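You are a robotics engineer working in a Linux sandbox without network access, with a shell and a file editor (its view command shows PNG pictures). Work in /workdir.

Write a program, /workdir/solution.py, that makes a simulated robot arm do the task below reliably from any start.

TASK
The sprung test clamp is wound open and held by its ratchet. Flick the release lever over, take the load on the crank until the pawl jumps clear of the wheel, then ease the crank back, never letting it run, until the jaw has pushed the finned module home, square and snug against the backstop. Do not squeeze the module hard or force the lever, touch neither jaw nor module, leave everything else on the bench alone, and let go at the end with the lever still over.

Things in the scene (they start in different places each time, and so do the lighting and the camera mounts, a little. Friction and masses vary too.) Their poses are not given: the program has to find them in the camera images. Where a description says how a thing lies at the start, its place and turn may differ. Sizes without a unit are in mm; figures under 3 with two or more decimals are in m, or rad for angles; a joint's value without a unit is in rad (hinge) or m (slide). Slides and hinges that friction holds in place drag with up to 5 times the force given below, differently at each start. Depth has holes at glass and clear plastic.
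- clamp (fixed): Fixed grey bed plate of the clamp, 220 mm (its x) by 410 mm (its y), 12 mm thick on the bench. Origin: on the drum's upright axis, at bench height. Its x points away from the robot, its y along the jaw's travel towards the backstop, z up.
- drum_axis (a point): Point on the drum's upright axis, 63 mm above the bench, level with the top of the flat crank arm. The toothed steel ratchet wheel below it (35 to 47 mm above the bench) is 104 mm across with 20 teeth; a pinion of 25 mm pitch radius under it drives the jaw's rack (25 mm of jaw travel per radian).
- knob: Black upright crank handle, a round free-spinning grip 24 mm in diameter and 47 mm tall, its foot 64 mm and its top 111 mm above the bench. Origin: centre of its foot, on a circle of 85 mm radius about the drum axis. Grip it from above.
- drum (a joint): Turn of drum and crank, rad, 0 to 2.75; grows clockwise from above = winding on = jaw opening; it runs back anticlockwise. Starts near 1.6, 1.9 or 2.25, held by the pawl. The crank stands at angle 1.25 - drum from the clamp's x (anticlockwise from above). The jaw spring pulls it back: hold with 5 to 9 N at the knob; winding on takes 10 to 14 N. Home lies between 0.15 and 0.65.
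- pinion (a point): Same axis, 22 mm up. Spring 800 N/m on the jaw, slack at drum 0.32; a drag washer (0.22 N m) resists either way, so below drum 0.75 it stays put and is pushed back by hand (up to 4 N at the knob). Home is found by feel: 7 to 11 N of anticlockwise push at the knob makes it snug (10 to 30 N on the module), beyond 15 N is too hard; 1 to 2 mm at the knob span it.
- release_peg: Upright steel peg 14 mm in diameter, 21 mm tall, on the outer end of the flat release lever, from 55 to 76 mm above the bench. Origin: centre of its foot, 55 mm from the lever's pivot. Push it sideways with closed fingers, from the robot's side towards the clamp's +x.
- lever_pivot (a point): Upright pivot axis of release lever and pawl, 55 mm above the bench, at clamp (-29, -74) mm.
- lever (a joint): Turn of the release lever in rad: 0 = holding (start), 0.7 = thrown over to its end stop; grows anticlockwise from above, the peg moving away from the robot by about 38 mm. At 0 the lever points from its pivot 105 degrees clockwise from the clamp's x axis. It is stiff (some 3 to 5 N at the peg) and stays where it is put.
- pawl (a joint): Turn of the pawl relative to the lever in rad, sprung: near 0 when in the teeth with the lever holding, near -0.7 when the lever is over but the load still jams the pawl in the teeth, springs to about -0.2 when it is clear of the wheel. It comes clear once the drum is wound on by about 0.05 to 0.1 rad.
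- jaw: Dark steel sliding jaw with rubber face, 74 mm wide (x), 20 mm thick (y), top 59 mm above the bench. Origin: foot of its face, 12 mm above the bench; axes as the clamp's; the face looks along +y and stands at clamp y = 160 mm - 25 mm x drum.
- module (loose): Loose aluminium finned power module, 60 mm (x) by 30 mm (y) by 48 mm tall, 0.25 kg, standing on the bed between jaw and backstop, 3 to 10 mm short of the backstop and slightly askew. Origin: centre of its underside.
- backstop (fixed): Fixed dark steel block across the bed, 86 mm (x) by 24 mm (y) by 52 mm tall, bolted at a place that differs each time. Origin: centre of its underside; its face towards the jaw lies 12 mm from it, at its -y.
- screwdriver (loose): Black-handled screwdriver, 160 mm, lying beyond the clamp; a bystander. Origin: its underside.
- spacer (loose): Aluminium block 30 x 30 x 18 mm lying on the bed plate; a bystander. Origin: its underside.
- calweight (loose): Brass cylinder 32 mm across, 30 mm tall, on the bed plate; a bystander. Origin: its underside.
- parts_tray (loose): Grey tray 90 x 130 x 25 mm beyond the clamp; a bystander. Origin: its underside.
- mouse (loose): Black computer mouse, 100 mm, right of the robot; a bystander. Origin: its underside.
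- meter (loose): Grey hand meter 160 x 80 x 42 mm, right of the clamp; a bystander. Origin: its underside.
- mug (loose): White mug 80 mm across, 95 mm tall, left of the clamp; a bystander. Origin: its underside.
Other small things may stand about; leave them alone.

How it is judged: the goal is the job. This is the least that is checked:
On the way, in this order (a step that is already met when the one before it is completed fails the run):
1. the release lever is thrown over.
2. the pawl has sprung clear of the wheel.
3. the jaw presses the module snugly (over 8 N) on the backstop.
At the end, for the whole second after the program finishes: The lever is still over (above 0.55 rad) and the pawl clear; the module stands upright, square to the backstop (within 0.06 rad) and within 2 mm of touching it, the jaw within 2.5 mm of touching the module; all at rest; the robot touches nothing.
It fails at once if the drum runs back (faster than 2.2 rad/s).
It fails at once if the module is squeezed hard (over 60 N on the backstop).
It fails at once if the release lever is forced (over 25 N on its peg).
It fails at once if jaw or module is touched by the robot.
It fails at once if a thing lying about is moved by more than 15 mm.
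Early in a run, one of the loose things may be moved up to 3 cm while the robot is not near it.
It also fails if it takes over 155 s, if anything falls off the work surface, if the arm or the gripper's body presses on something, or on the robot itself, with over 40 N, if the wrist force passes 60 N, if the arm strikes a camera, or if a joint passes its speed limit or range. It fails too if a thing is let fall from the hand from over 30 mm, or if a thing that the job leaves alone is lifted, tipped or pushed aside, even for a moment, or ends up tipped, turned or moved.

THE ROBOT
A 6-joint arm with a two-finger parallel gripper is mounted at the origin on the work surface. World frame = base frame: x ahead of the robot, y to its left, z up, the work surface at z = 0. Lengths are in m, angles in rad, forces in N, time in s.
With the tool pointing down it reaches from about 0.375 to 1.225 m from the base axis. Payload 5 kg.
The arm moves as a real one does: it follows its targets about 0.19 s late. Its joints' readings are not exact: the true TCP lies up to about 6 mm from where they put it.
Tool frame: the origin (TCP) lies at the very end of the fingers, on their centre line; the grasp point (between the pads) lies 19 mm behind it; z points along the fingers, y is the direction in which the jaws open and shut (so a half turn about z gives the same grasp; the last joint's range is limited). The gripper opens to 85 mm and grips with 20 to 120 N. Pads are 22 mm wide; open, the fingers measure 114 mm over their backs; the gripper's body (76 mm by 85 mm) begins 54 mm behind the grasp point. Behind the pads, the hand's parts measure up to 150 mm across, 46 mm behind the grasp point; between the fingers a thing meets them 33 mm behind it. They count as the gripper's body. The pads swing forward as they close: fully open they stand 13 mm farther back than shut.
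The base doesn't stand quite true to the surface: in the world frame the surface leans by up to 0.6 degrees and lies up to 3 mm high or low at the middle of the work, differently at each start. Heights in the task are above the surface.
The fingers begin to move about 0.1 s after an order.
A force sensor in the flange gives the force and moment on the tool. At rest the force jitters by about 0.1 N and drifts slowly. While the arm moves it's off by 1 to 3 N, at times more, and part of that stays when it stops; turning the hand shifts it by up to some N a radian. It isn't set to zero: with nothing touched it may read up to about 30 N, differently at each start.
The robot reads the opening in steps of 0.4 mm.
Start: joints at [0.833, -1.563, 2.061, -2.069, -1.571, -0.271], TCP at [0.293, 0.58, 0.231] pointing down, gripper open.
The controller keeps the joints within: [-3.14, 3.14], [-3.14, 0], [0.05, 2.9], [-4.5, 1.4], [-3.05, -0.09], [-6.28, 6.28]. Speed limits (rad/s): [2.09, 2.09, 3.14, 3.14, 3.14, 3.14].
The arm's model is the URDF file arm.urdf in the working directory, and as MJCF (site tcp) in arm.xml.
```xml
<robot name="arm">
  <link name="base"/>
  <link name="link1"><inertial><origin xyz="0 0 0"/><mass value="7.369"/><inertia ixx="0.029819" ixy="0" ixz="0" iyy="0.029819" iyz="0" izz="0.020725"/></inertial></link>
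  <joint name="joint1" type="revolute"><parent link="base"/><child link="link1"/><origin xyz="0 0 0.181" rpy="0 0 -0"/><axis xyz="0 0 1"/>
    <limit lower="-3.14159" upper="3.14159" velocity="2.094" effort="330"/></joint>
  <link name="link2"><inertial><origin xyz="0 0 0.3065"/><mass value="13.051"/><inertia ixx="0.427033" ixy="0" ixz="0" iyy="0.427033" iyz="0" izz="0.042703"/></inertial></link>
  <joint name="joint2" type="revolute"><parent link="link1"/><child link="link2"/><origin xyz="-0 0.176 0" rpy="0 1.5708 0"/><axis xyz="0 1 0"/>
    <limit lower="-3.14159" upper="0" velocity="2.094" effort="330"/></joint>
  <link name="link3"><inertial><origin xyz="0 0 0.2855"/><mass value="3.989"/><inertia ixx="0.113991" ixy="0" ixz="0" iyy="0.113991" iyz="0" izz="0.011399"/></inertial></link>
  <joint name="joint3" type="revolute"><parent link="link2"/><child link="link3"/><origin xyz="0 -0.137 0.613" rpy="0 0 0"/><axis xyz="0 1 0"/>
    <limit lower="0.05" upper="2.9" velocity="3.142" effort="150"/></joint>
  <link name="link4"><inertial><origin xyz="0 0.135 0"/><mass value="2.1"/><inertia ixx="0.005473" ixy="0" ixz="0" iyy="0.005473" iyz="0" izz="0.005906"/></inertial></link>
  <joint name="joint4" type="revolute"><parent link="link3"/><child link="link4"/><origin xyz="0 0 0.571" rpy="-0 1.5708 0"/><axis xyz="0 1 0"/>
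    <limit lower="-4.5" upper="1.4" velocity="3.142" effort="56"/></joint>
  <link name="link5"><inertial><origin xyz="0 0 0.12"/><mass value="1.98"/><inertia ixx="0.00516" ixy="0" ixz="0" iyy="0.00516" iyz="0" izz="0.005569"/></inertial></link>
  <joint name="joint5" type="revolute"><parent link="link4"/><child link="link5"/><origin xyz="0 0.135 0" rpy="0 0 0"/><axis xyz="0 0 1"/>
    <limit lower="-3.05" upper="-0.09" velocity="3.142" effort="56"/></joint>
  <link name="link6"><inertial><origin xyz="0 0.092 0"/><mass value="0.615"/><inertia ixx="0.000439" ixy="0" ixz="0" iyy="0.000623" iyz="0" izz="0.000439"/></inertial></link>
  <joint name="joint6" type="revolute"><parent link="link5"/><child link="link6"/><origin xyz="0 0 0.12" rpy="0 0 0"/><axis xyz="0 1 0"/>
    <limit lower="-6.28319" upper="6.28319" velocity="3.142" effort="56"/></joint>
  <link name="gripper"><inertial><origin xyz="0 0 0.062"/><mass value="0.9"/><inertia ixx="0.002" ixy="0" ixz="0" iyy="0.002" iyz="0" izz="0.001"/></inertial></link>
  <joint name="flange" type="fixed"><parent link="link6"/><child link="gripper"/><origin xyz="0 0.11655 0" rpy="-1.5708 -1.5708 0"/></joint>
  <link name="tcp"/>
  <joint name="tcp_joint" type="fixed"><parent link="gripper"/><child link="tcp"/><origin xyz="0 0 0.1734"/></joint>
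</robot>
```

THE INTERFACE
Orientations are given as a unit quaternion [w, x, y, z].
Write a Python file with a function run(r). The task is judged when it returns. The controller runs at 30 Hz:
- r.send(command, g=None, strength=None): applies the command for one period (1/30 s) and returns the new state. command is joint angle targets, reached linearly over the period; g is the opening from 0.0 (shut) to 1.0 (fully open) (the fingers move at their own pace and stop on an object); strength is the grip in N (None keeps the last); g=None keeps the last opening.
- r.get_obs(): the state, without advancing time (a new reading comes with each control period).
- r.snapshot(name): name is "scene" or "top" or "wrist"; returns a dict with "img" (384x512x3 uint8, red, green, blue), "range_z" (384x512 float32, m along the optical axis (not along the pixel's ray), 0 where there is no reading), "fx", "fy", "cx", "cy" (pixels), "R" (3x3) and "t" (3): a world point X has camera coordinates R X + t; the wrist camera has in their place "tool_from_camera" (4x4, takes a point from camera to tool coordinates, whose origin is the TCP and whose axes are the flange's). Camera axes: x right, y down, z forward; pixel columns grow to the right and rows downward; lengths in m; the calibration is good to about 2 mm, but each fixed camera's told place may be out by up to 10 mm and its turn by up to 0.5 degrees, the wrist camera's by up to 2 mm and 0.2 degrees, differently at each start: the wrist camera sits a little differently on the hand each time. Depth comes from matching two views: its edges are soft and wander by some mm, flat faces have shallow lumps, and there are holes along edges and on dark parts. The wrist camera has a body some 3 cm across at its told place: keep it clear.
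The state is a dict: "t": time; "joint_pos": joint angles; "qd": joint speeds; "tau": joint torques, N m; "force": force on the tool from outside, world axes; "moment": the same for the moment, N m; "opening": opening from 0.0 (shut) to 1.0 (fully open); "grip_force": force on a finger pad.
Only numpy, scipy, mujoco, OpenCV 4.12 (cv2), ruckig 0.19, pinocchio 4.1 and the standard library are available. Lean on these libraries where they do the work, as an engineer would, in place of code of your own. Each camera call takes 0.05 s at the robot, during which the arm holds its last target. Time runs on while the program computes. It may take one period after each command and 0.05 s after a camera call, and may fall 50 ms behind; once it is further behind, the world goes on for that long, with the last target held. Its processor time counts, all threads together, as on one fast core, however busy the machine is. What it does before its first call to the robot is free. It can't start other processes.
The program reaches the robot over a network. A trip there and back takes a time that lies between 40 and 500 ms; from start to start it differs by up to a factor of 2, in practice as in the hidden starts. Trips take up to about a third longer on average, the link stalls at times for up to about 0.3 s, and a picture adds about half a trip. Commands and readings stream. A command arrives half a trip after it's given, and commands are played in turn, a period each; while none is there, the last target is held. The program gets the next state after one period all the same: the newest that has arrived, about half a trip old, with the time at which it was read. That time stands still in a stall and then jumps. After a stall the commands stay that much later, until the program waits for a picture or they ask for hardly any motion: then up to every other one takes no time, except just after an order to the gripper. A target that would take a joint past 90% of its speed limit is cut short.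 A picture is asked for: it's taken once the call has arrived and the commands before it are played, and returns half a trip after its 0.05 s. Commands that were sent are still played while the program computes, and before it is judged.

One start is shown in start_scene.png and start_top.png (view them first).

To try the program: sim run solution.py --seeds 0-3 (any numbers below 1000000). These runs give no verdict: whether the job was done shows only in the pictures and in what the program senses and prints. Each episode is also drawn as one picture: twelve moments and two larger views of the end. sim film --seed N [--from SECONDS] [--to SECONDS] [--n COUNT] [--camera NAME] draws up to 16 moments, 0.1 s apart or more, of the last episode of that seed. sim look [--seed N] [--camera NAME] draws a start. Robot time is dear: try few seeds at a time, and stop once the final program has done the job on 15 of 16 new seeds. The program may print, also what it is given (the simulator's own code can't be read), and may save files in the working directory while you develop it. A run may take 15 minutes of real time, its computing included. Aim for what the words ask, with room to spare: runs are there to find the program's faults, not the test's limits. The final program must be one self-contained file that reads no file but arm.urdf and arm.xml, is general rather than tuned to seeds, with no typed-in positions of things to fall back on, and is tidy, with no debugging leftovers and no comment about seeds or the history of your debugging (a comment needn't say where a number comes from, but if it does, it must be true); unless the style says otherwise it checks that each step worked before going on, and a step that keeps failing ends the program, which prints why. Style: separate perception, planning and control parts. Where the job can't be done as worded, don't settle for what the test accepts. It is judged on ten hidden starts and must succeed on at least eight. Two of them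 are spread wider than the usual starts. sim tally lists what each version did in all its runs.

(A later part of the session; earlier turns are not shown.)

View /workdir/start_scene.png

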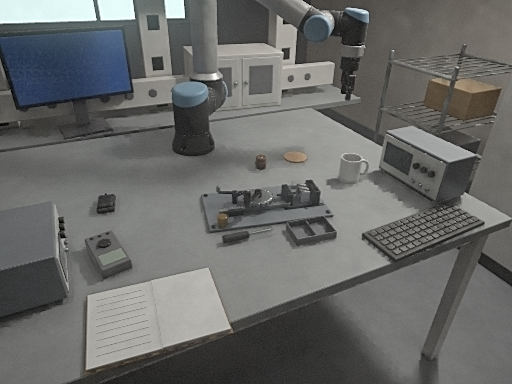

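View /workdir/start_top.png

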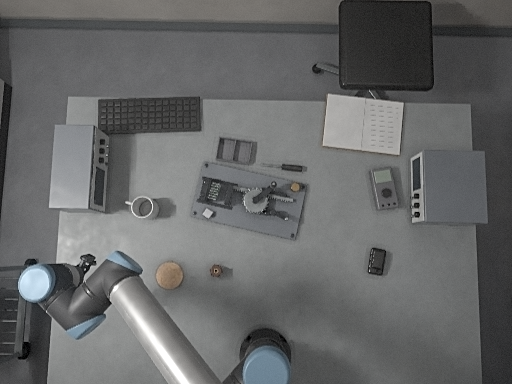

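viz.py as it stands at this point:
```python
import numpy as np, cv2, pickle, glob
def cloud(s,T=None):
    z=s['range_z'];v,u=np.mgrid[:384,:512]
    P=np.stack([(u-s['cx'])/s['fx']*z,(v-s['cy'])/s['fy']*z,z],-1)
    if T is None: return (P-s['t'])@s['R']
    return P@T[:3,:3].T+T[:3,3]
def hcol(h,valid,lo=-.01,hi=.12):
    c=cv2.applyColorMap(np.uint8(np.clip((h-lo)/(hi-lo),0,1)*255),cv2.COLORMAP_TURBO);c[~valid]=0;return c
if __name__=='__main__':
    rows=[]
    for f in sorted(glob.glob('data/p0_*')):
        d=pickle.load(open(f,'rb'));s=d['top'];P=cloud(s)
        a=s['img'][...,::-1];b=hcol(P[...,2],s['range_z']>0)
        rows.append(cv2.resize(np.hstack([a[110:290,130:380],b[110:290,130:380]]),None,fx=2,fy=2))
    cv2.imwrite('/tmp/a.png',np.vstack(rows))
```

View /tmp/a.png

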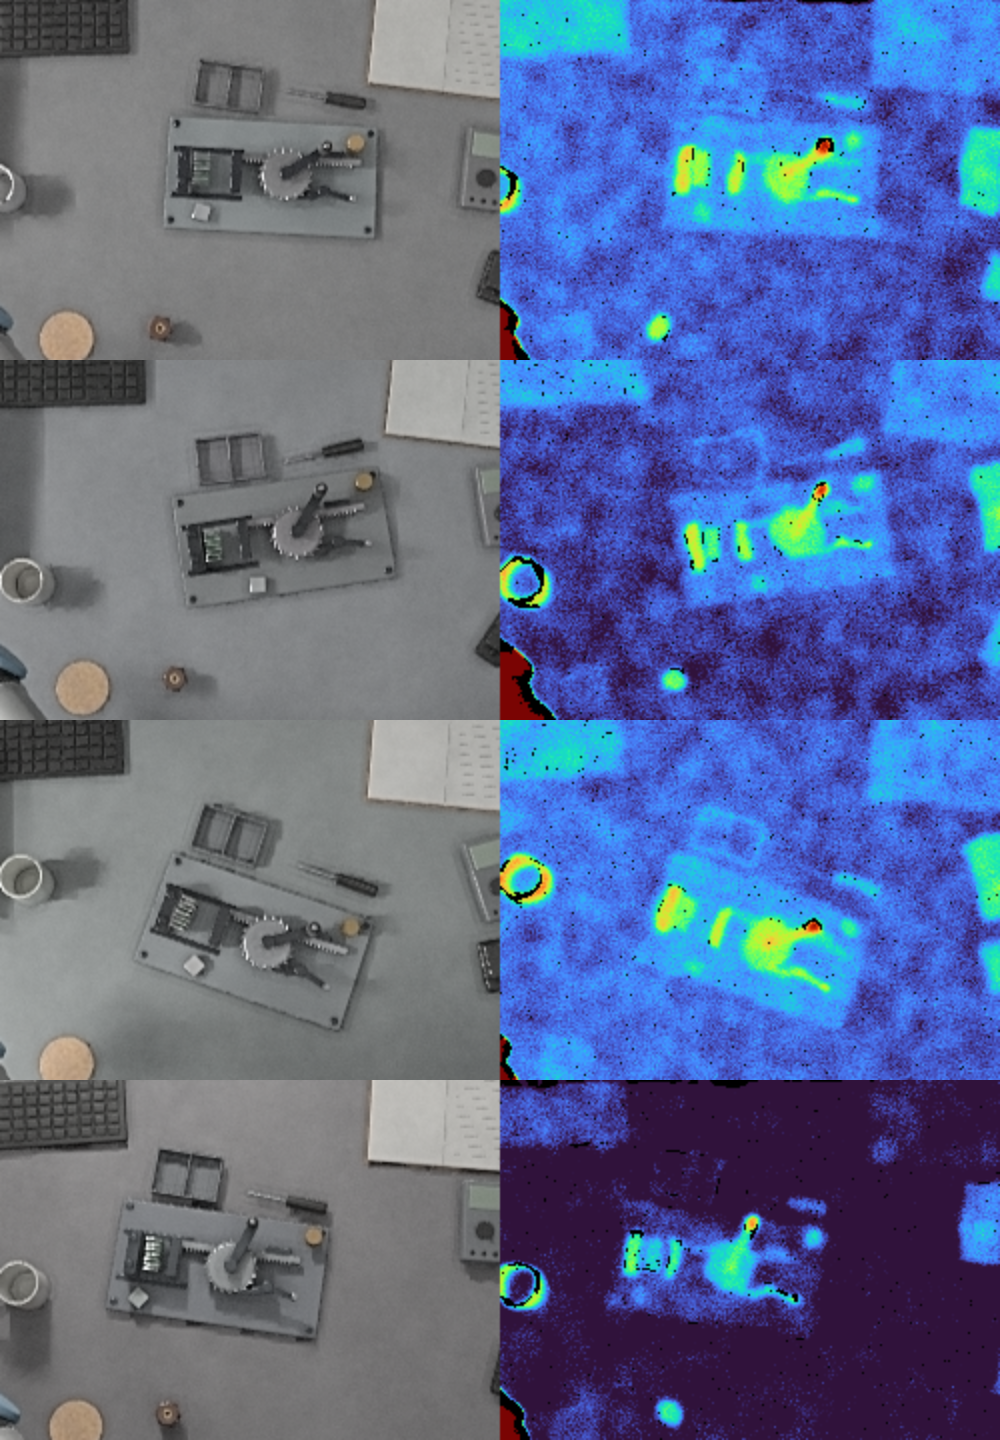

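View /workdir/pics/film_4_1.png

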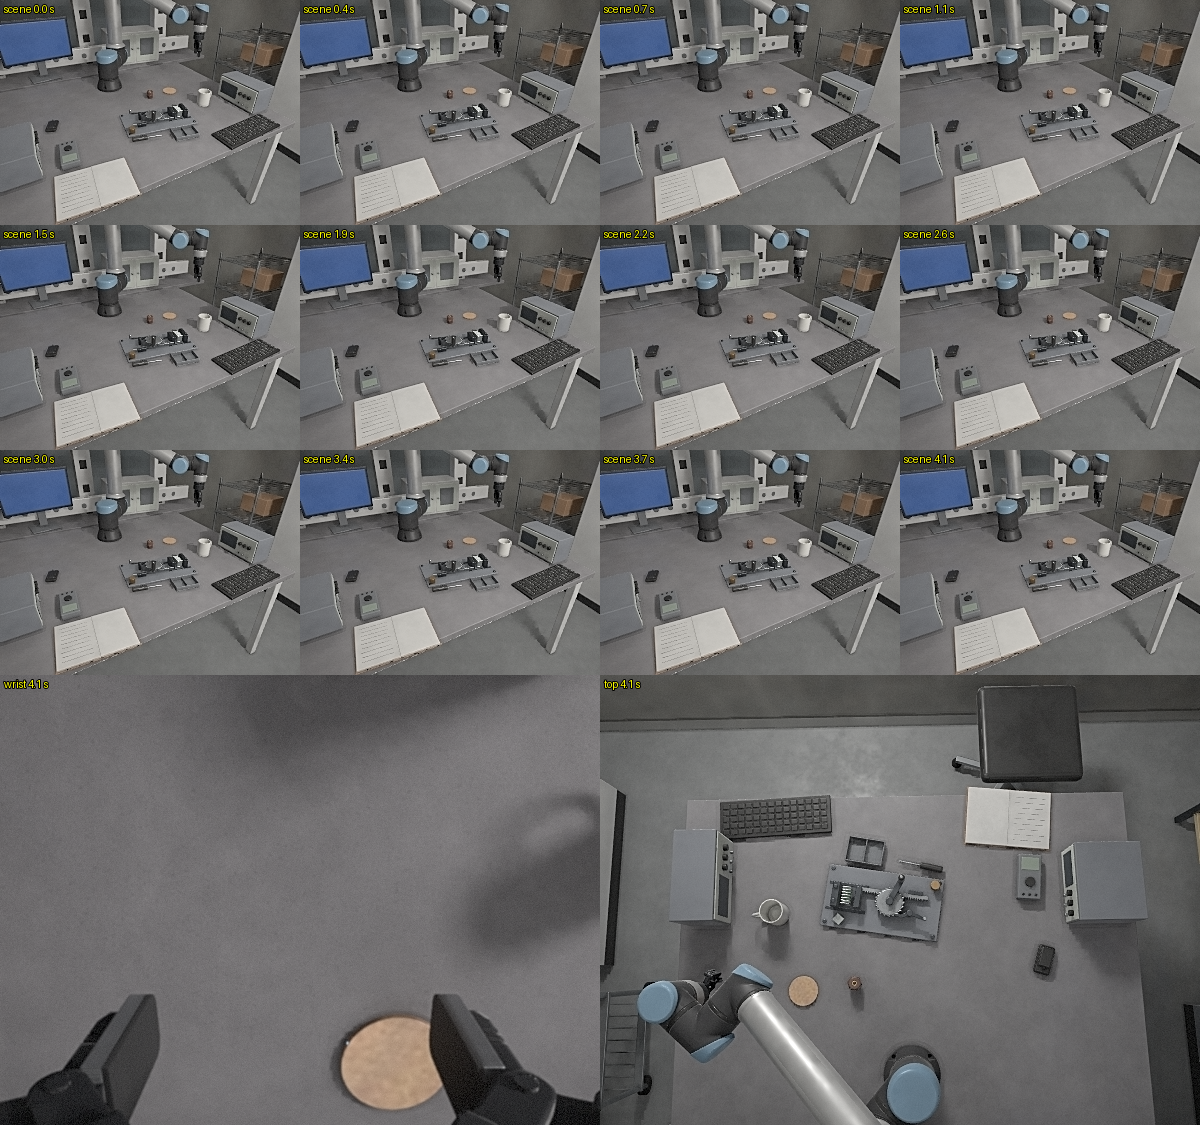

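```bash
cd /workdir; cat > base.py <<'E'
import numpy as np, cv2, mujoco, pickle
from scipy.spatial.transform import Rotation as Rot
from scipy import ndimage as ndi
import ruckig
cv2.setNumThreads(1)
DT=1/30
M=mujoco.MjModel.from_xml_path('arm.xml');D=mujoco.MjData(M)
def fk(q):
    D.qpos[:]=q;mujoco.mj_kinematics(M,D)
    T=np.eye(4);T[:3,:3]=D.site_xmat[0].reshape(3,3);T[:3,3]=D.site_xpos[0];return T
def down(yaw):
    c,s=np.cos(yaw),np.sin(yaw);return np.array([[c,s,0],[s,-c,0],[0,0,-1.]])
def ik(p,R,q):
    q=q.copy();J=np.zeros((6,6))
    for _ in range(30):
        T=fk(q);e=np.r_[p-T[:3,3],Rot.from_matrix(R@T[:3,:3].T).as_rotvec()]
        if np.linalg.norm(e)<1e-7:break
        mujoco.mj_comPos(M,D);mujoco.mj_jacSite(M,D,J[:3],J[3:],0);q+=np.linalg.solve(J,e)
    return q
def cloud(s,T=None):
    z=s['range_z'];v,u=np.mgrid[:384,:512]
    P=np.stack([(u-s['cx'])/s['fx']*z,(v-s['cy'])/s['fy']*z,z],-1)
    if T is None: return (P-s['t'])@s['R']
    return P@T[:3,:3].T+T[:3,3]
def coarse(s):
    P=cloud(s)[s['range_z']>0]
    P=P[(P[:,0]>.25)&(P[:,0]<1.1)&(abs(P[:,1])<.6)&(abs(P[:,2])<.16)]
    A=np.c_[P[:,:2],np.ones(len(P))];k=abs(P[:,2]-np.median(P[:,2]))<.02
    for _ in range(5):
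        c=np.linalg.lstsq(A[k],P[k,2],rcond=None)[0];h=P[:,2]-A@c;k=abs(h)<.008
    res=.004;o=np.array([.25,-.6]);ij=((P[:,:2]-o)/res).astype(int);sh=(213,301)
    S=np.zeros(sh,np.float32);N=S.copy();np.add.at(S,tuple(ij.T),np.clip(h,0,.065));np.add.at(N,tuple(ij.T),1)
    H=cv2.GaussianBlur(S,(0,0),1)/np.maximum(cv2.GaussianBlur(N,(0,0),1),1e-3)
    g=np.mgrid[-60:61,-60:61]*res;best=[]
    for yaw in np.radians(np.arange(-60,61,3)):
        x=g[0]*np.cos(yaw)+g[1]*np.sin(yaw);y=-g[0]*np.sin(yaw)+g[1]*np.cos(yaw)
        t=np.zeros_like(x);m=(abs(x)<.13)&(y>-.2)&(y<.24)
        t[(abs(x)<.11)&(y>-.185)&(y<.225)]=.012
        t[np.hypot(x,y)<.05]=.047
        t[(abs(x)<.037)&(y>.09)&(y<.115)]=.04
        t[(abs(x)<.04)&(y>.15)&(y<.205)]=.045
        t[(abs(x+.035)<.008)&(y>-.13)&(y<-.05)]=.05
        t=np.where(m,t-t[m].mean(),0).astype(np.float32)
        r=cv2.filter2D(H,-1,t,borderType=cv2.BORDER_CONSTANT);mm=m.astype(np.float32)
        s1=cv2.filter2D(H,-1,mm,borderType=0);s2=cv2.filter2D(H*H,-1,mm,borderType=0)
        r=r/np.sqrt(np.maximum(s2-s1*s1/m.sum(),1e-3)*(t*t).sum())
        i=np.unravel_index(r.argmax(),sh);best.append((r[i],*(o+(np.array(i)+.5)*res),yaw))
    return max(best)
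class Arm:
    def __init__(s,r):
        s.r=r;s.o=r.get_obs();s.q=s.o['joint_pos'].copy();T=fk(s.q);s.x=np.r_[T[:3,3],np.arctan2(T[1,0],T[0,0])];s.log=[];s.tag=''
    def step(s,x,**k):
        s.x=np.array(x,float);s.q=ik(s.x[:3],down(s.x[3]),s.q);s.o=s.r.send(s.q,**k);s.log.append((s.tag,s.x.copy(),s.o))
    def wait(s,t,**k):
        for _ in range(int(t/DT)):s.step(s.x,**k)
    def move(s,x,v=.3,w=1.2):
        a=s.x.copy();d=np.array(x)-a;T=max(1.875*np.linalg.norm(d[:3])/v,1.875*abs(d[3])/w,.5);n=int(T/DT)
        for i in range(1,n+1):
            u=i/n;s.step(a+d*u**3*(10-15*u+6*u*u))
    def snap(s):
        s.wait(.5);im=s.r.snapshot('wrist');s.wait(.1);im['q']=s.o['joint_pos'];im['qc']=s.q.copy();im['T']=fk(im['q'])@im['tool_from_camera'];return im
E
python3 -c "
from base import *
import glob,time
print(fk([0.833, -1.563, 2.061, -2.069, -1.571, -0.271]))
for f in sorted(glob.glob('data/p0_*')):
    d=pickle.load(open(f,'rb'));t=time.time();print(f,np.round(coarse(d['top']),3),time.time()-t)
"
```

```text
[[ 4.50024391e-01  8.93016218e-01  2.86049732e-04  2.92702167e-01]
 [ 8.93016254e-01 -4.50024411e-01  6.61690134e-06  5.80570723e-01]
 [ 1.34638363e-04  2.52469293e-04 -9.99999959e-01  2.31303845e-01]
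 [ 0.00000000e+00  0.00000000e+00  0.00000000e+00  1.00000000e+00]]
data/p0_2392.pkl [ 0.777  0.604 -0.046 -0.052] 0.7096431255340576
data/p0_27366.pkl [ 0.813  0.584 -0.042  0.157] 0.6805424690246582
data/p0_31456.pkl [ 0.804  0.508 -0.01  -0.367] 0.6519491672515869
data/p0_7053.pkl [ 0.78   0.568  0.082 -0.157] 0.6488187313079834
```

```bash
cd /workdir; cat > probe1.py <<'E'
exec(open('base.py').read())
def run(r):
    top=r.snapshot('top');sc,x,y,yaw=coarse(top);a=Arm(r)
    def W(px,py,z,w): return np.r_[x+px*np.cos(yaw)-py*np.sin(yaw),y+px*np.sin(yaw)+py*np.cos(yaw),z,yaw+w]
    a.move(np.r_[a.x[:2],.28,a.x[3]])
    V=[]
    for p in [(0.02,.03,.27,0),(0.0,-.06,.16,0),(0.0,.13,.16,0),(0,-0.02,.17,np.pi/2),(0,.03,.27,np.pi),(0,-.06,.16,np.pi)]:
        a.move(W(*p),v=.5,w=2);V.append(a.snap())
    a.wait(1.5,g=0);V.append(a.snap())
    pickle.dump(dict(top=top,c=(x,y,yaw),V=V,log=a.log),open('data/p1_%d.pkl'%int(x*1e3),'wb'))
E
cat base.py > /tmp/p.py; tail -n +2 probe1.py >> /tmp/p.py; cp /tmp/p.py p1.py; sim run p1.py --seeds 0-1; ls data
```

```text
seed 0: ran (21.58 s, 0.41 s of it while the program computed)
  peaks (forces smoothed over 0.04 s; joint_speed as a share of its limit): {'wrist_N': 2.99, 'joint_speed': 0.72}
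seed 1: ran (20.04 s, 0.43 s of it while the program computed)
  peaks (forces smoothed over 0.04 s; joint_speed as a share of its limit): {'wrist_N': 2.8, 'joint_speed': 0.71}
seed 0 drawn, picture: /workdir/pics/film_6_0.png
seed 1 drawn, picture: /workdir/pics/film_6_1.png
2 run
p0_2392.pkl
p0_27366.pkl
p0_31456.pkl
p0_7053.pkl
p1_508.pkl
p1_568.pkl
```

```bash
cd /workdir; python3 -c "
from viz import *
for n in (508,568):
    d=pickle.load(open('data/p1_%d.pkl'%n,'rb'));rows=[]
    for s in d['V']:
        P=cloud(s,s['T']);rows.append(np.hstack([s['img'][...,::-1],hcol(P[...,2],s['range_z']>0)]));print(np.round((s['q']-s['qc'])*1e3,2))
    rows.append(rows[0]*0)
    cv2.imwrite('/tmp/w%d.png'%n,np.hstack([np.vstack(rows[:4]),np.vstack(rows[4:])]))
"
```

View /tmp/w508.png

View /tmp/w568.png

```text
[ 0. -0.  0.  0.  0. -0.]
[ 0.03 -0.01 -0.03  0.04  0.    0.03]
[-0.03 -0.01  0.01  0.    0.   -0.03]
[-0.   -0.    0.    0.    0.    0.01]
[ 0.   -0.    0.    0.   -0.    0.01]
[ 0.01 -0.   -0.01  0.01  0.    0.01]
[-0.  0. -0.  0. -0.  0.]
[ 0.  0. -0. -0. -0.  0.]
[ 0.01 -0.   -0.01  0.02  0.    0.01]
[-0.02 -0.01  0.01 -0.    0.   -0.02]
[0.   0.   0.   0.   0.   0.03]
[-0.  0.  0. -0.  0.  0.]
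[ 0.01 -0.   -0.01  0.01 -0.    0.01]
[ 0.  0. -0.  0.  0.  0.]
```

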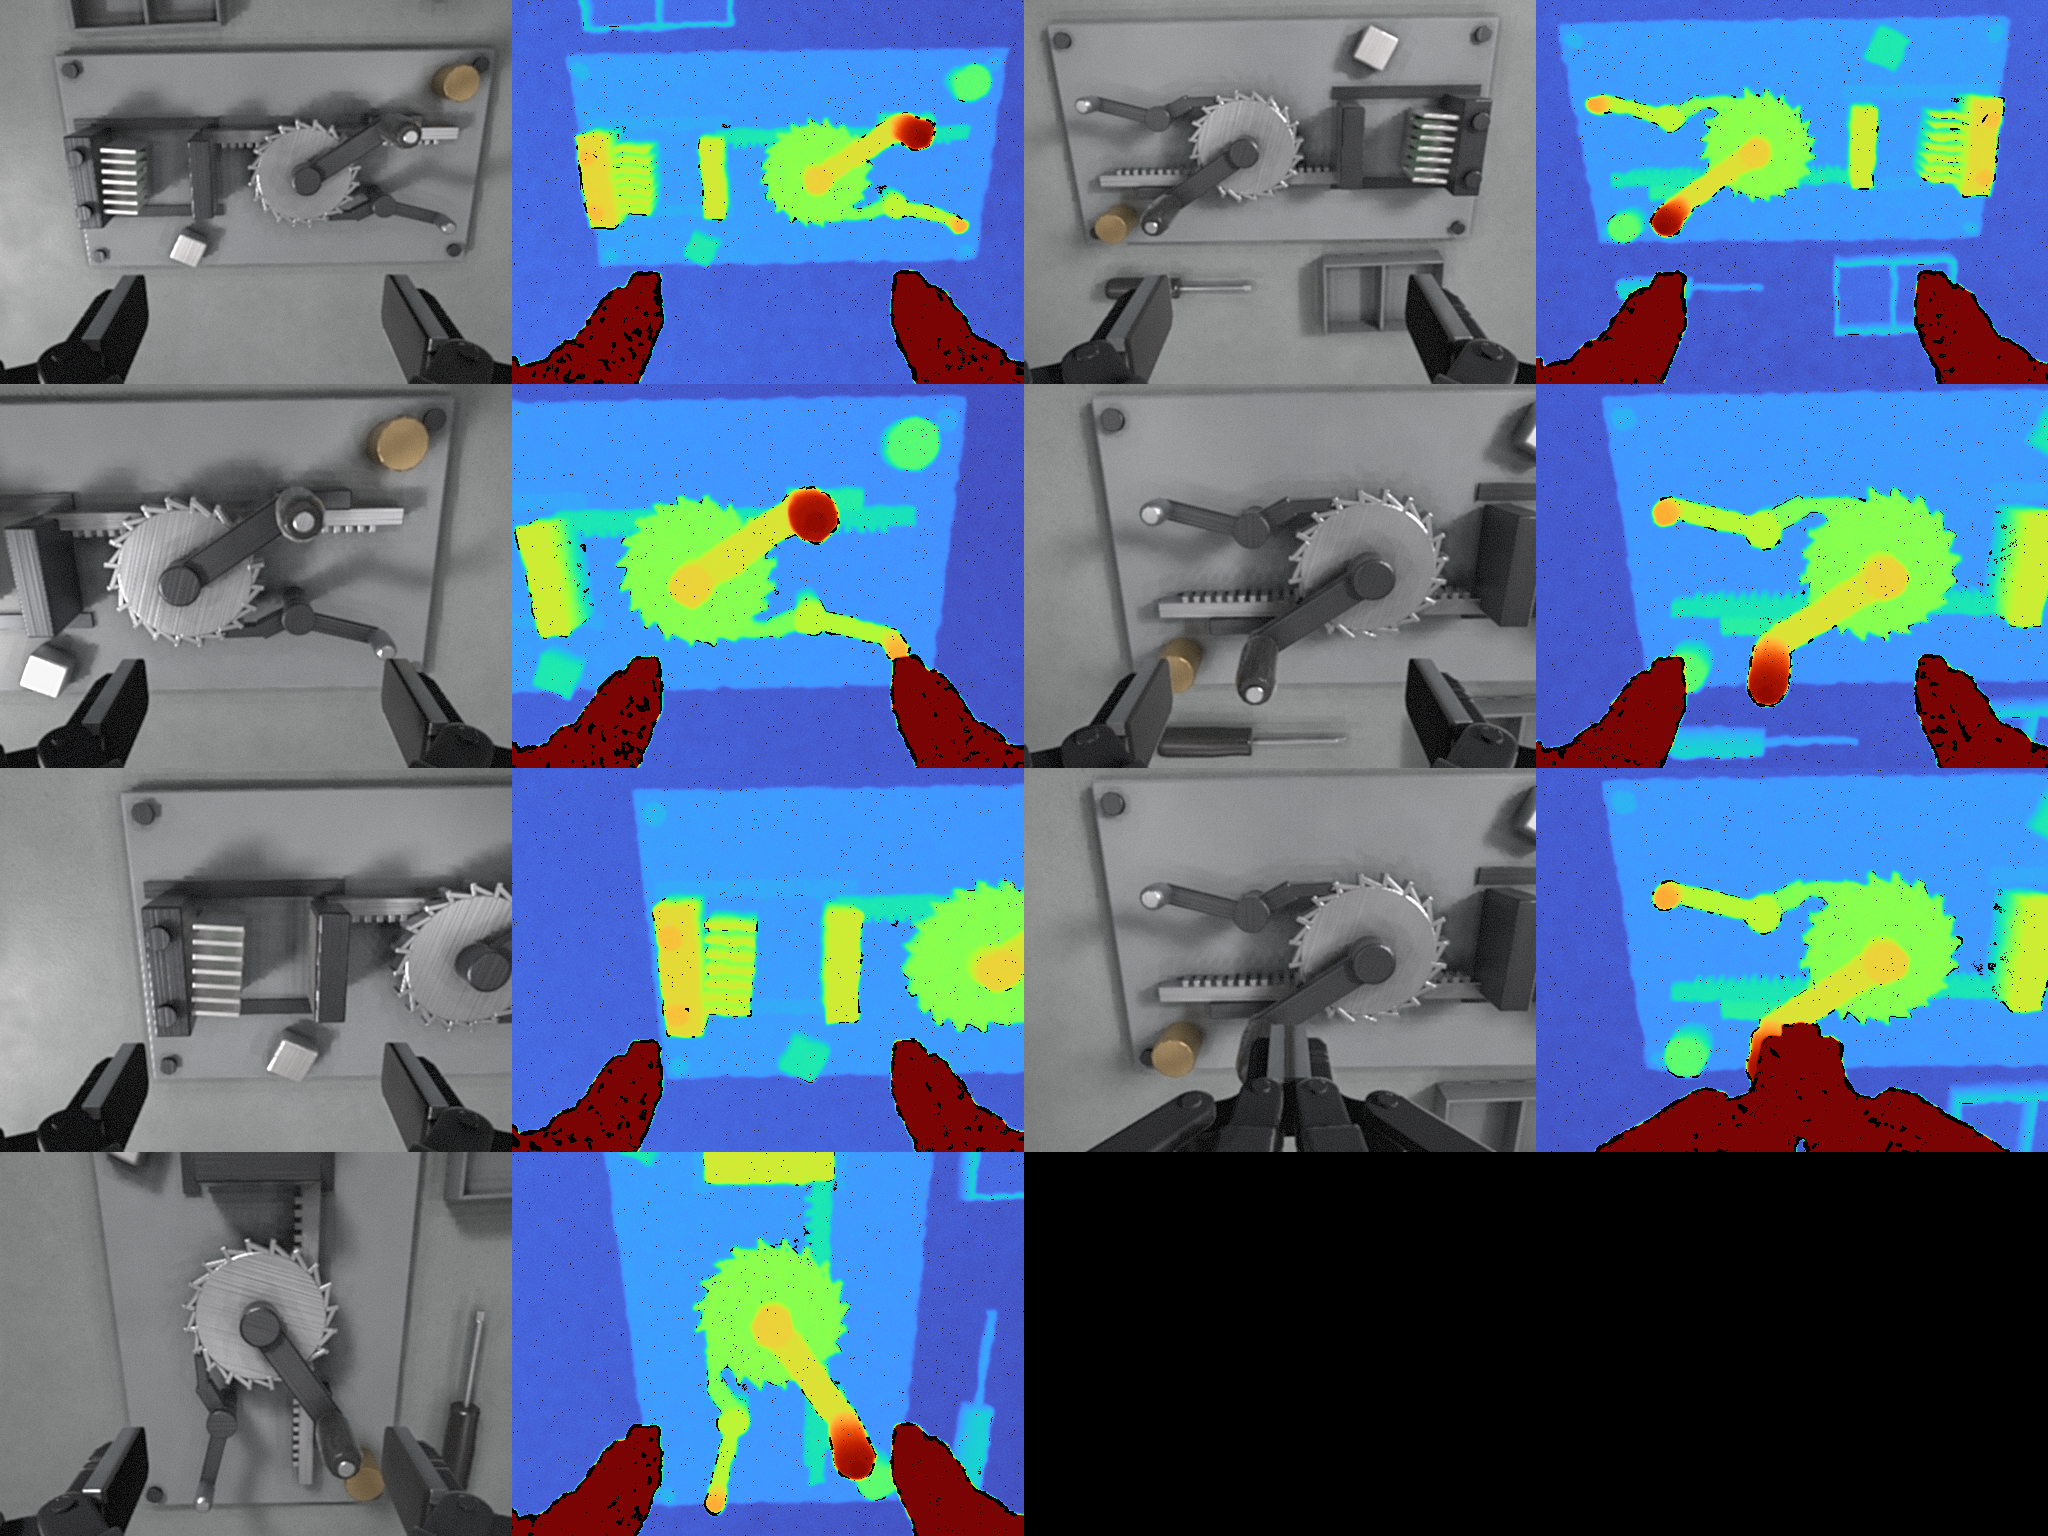

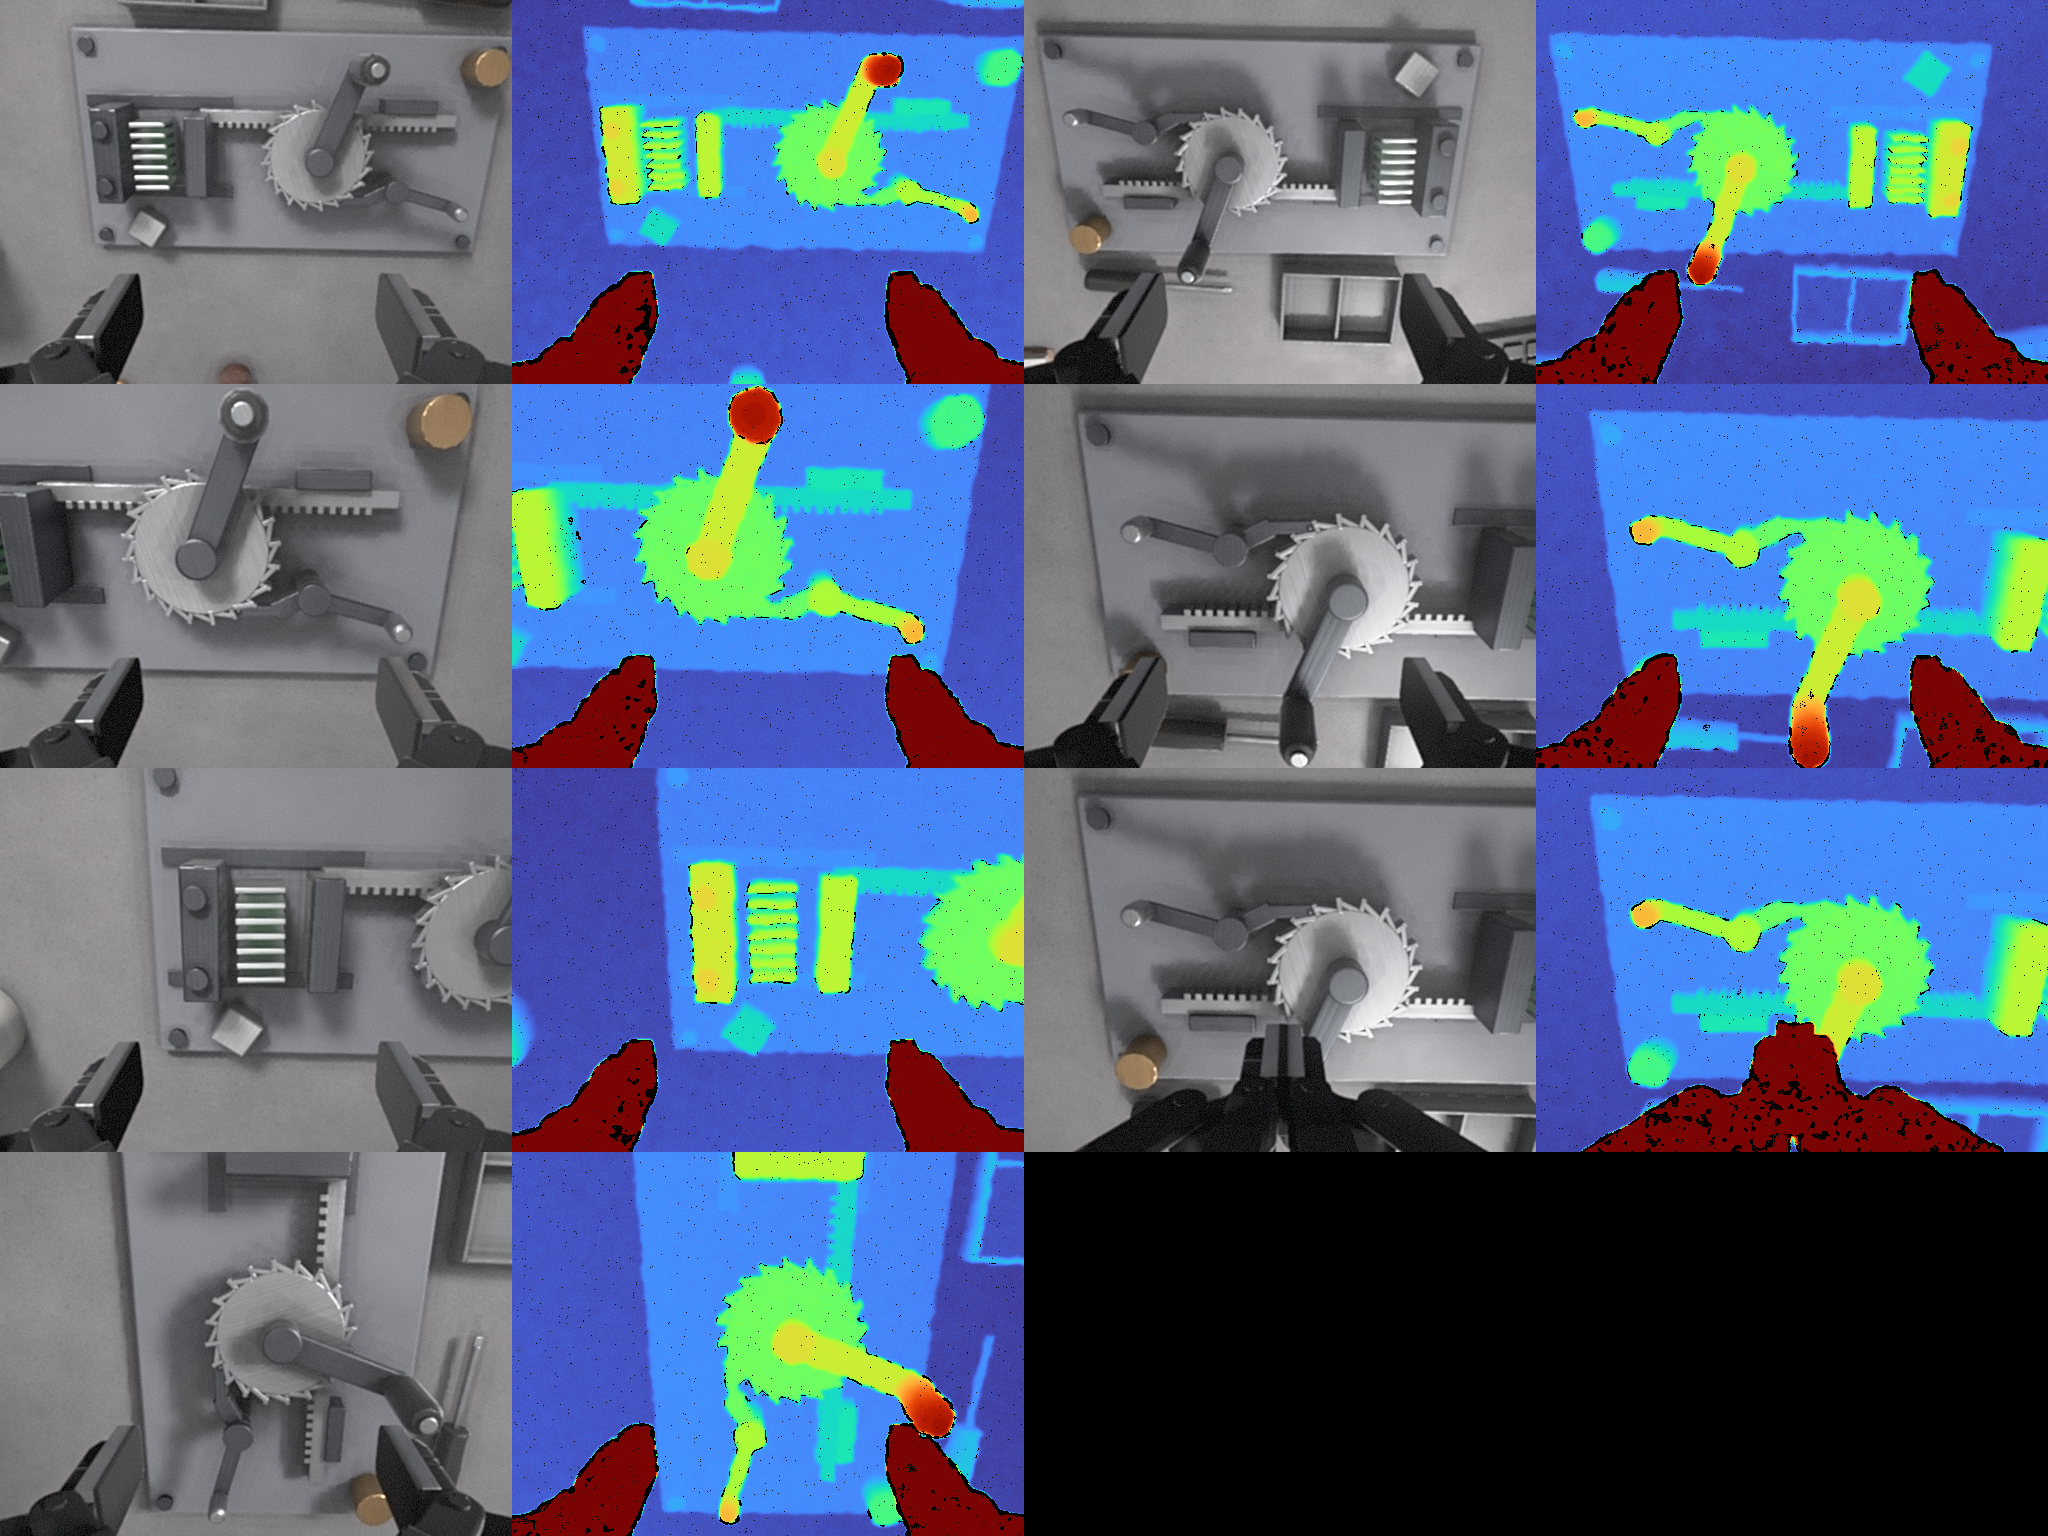

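```bash
cd /workdir; cat > v2.py <<'E'
from viz import *
from scipy import ndimage as ndi
for n in (508,568):
    d=pickle.load(open('data/p1_%d.pkl'%n,'rb'));x,y,yaw=d['c'];rows=[]
    for k,s in enumerate(d['V'][:6]):
        P=cloud(s,s['T']);ok=(s['range_z']>0.16);col=s['img'][ok];P=P[ok]
        Q=P.copy();Q[:,:2]=(P[:,:2]-[x,y])@np.array([[np.cos(yaw),-np.sin(yaw)],[np.sin(yaw),np.cos(yaw)]])
        m=(abs(Q[:,0])<.09)&(Q[:,1]>-.14)&(Q[:,1]<.22)&(Q[:,2]<.03);A=np.c_[Q[:,:2],np.ones(len(Q))]
        m&=abs(Q[:,2]-np.median(Q[m,2]))<.004
        for _ in range(3):
            c=np.linalg.lstsq(A[m],Q[m,2],rcond=None)[0];h=Q[:,2]-A@c;m&=abs(h)<.0015
        h+=.012
        def cen(px,py,r,lo,hi):
            mm=(np.hypot(Q[:,0]-px,Q[:,1]-py)<r)&(h>lo)&(h<hi)
            return np.round(np.r_[Q[mm,:2].mean(0),np.percentile(h[mm],[50,95])]*1e3,1) if mm.sum()>5 else None
        print(n,k,np.round(c*1e3,1),'hub',cen(0,0,.03,.0645,.08),'knob',cen(0,0,.11,.107,.13),'peg',cen(-.043,-.127,.03,.071,.09))
        I=np.zeros((260,440));o=np.argsort(h);i=((.13-Q[o,0])*1e3).astype(int);j=((.26-Q[o,1])*1e3).astype(int);g=(i>=0)&(i<260)&(j>=0)&(j<440)
        I[i[g],j[g]]=h[o][g];im=cv2.resize(hcol(I,I!=0),None,fx=2,fy=2,interpolation=0);rows.append(im)
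    cv2.imwrite('/tmp/o%d.png'%n,np.hstack([np.vstack(rows[:3]),np.vstack(rows[3:])]))
E
python3 v2.py
```

View /tmp/o508.png

```text
508 0 [-4.2  7.1 16.4] hub [-1.5 -6.6 66.7 68. ] knob [ 46.7 -74.5 111.  114.3] peg [ -42.1 -133.    74.6   76.5]
508 1 [-4.4  7.3 15.7] hub [-1.4 -8.2 66.9 68.1] knob [ 46.  -75.8 111.1 114.3] peg [ -41.3 -134.1   75.2   79.2]
508 2 [-4.5  6.6 15.8] hub [-2.1 -5.2 66.8 68. ] knob [-43.4  49.2 116.9 128.5] peg None
508 3 [-6.6  4.2 16.1] hub [-2.2 -8.2 66.8 68. ] knob [ 44.3 -74.6 110.9 114.4] peg [ -43.1 -133.5   74.8   76.4]
508 4 [-3.3  1.9 16.6] hub [-2.2 -9.8 66.7 68.1] knob [ 43.7 -76.9 110.9 114.1] peg [ -44.4 -134.9   74.3   76.4]
508 5 [-3.7  2.3 15.8] hub [-2.7 -9.7 66.9 68.1] knob [ 43.6 -76.4 110.8 114. ] peg [ -43.6 -134.9   75.1   76.7]
568 0 [-9.8 -1.5 12.9] hub [ 12.4 -17.   66.5  67.8] knob [ 91.  -46.9 111.3 114.1] peg [ -31.7 -142.1   74.8   77. ]
568 1 [-10.2  -1.7  12.5] hub [ 13.  -16.8  66.8  67.9] knob [ 89.2 -48.5 111.4 114.6] peg [ -30.2 -143.5   75.1   76.8]
568 2 [-10.1  -1.9  12.7] hub [ 12.4 -12.2  66.7  67.8] knob [-40.7  63.1 116.8 124.1] peg None
568 3 [-10.1  -3.   12.6] hub [  9.8 -18.2  66.8  68. ] knob [ 87.1 -49.7 111.  114.4] peg [ -35.1 -144.3   74.5   76.4]
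568 4 [-8.7 -2.3 12.8] hub [ 10.7 -19.8  66.6  67.9] knob [ 88.6 -53.  110.7 114.2] peg [ -32.8 -147.3   75.2   77.2]
568 5 [-8.3 -2.5 12.5] hub [ 11.  -20.3  66.7  67.7] knob [ 86.9 -51.6 110.8 114.2] peg [ -32.8 -148.5   75.4   76.8]
```

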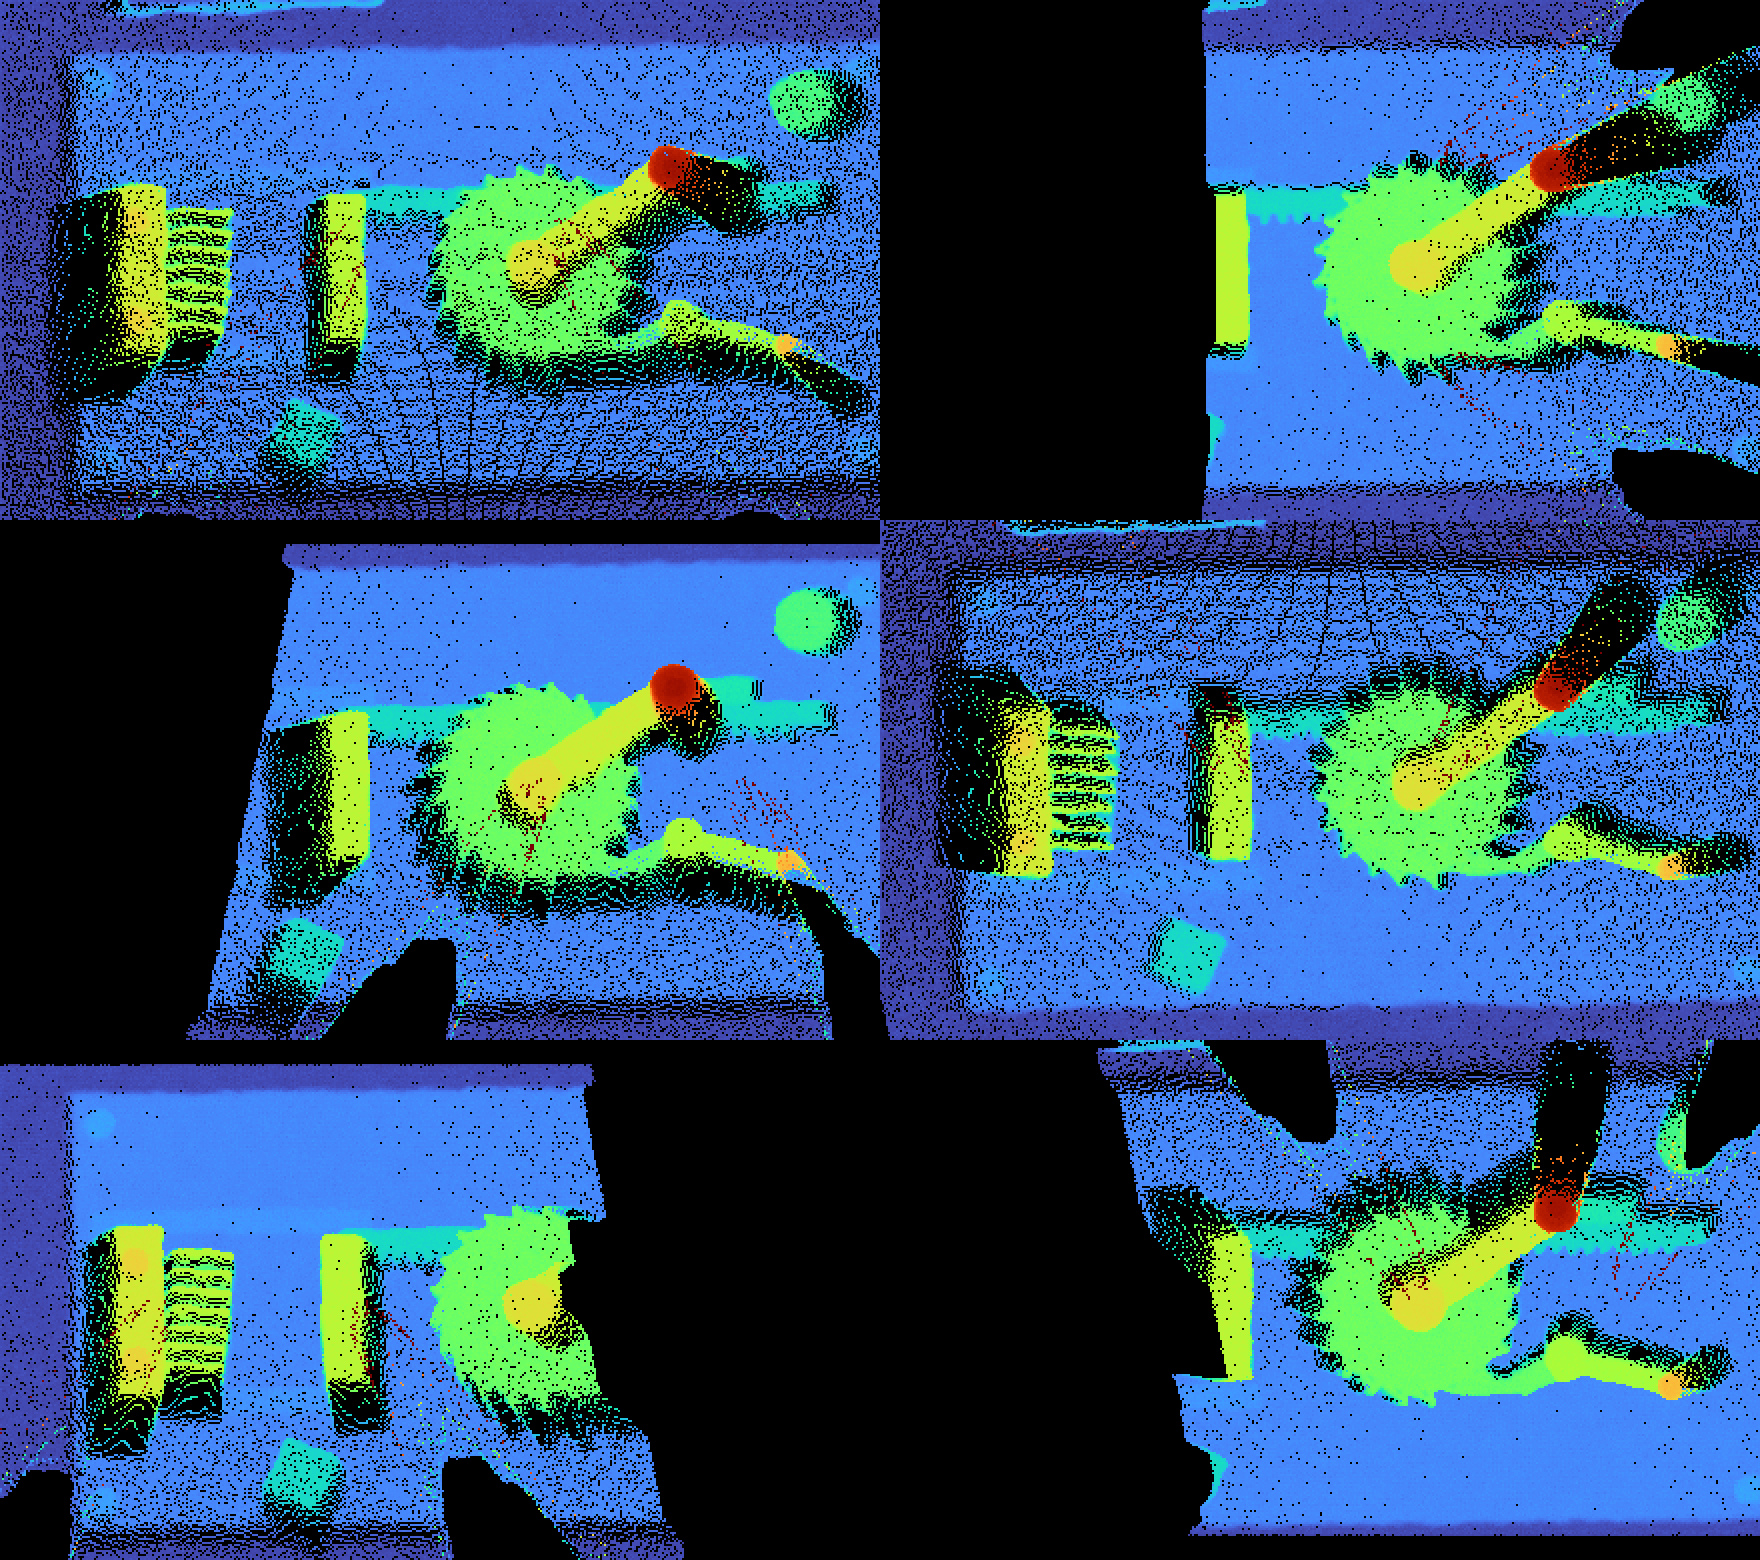

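```bash
cd /workdir; cat > plot.py <<'E'
import numpy as np, cv2
COL=[(0,0,220),(0,160,0),(220,0,0),(0,160,220),(160,0,160),(0,0,0)]
def panel(t,ys,names,W=1500,H=260,marks=()):
    im=np.full((H,W,3),255,np.uint8);ys=[np.asarray(y,float) for y in ys];t=np.asarray(t)
    lo=min(np.nanmin(y) for y in ys);hi=max(np.nanmax(y) for y in ys)+1e-9;p=(hi-lo)*.05;lo-=p;hi+=p
    X=lambda a:(50+(a-t.min())/(t.max()-t.min())*(W-60));Y=lambda a:(H-15-(a-lo)/(hi-lo)*(H-20))
    def ticks(a,b,n):
        s=10**np.floor(np.log10((b-a)/n));s*=min([1,2,5,10],key=lambda k:abs(np.log((b-a)/n/s/k)));return np.arange(np.ceil(a/s)*s,b,s)
    for v in ticks(lo,hi,7):cv2.line(im,(50,int(Y(v))),(W,int(Y(v))),(220,)*3);cv2.putText(im,'%.4g'%round(v,6),(2,int(Y(v))+4),0,.4,(0,0,0))
    for v in ticks(t.min(),t.max(),20):cv2.line(im,(int(X(v)),0),(int(X(v)),H-15),(220,)*3);cv2.putText(im,'%.4g'%round(v,6),(int(X(v))-8,H-3),0,.4,(0,0,0))
    for v,n in marks:cv2.line(im,(int(X(v)),0),(int(X(v)),H-15),(120,)*3);cv2.putText(im,n,(int(X(v))+2,H-20),0,.4,(90,90,90))
    for k,y in enumerate(ys):
        cv2.polylines(im,[np.int32(np.c_[X(t),Y(y)])],False,COL[k],1,cv2.LINE_AA);cv2.putText(im,names[k],(60+k*130,14),0,.5,COL[k])
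    return im
E
python3 -c "
from plot import *
import pickle
R=[]
for n in (508,568):
    L=pickle.load(open('data/p1_%d.pkl'%n,'rb'))['log'];t=[l[2]['t'] for l in L];F=np.array([l[2]['force'] for l in L]);x=np.array([l[1] for l in L])
    R+=[panel(t,list((F-F[0]).T),'xyz'),panel(t,list(x.T*[[5],[5],[5],[1]]),'xyzw',H=160)]
cv2.imwrite('/tmp/a.png',np.vstack(R))"
```

View /tmp/a.png

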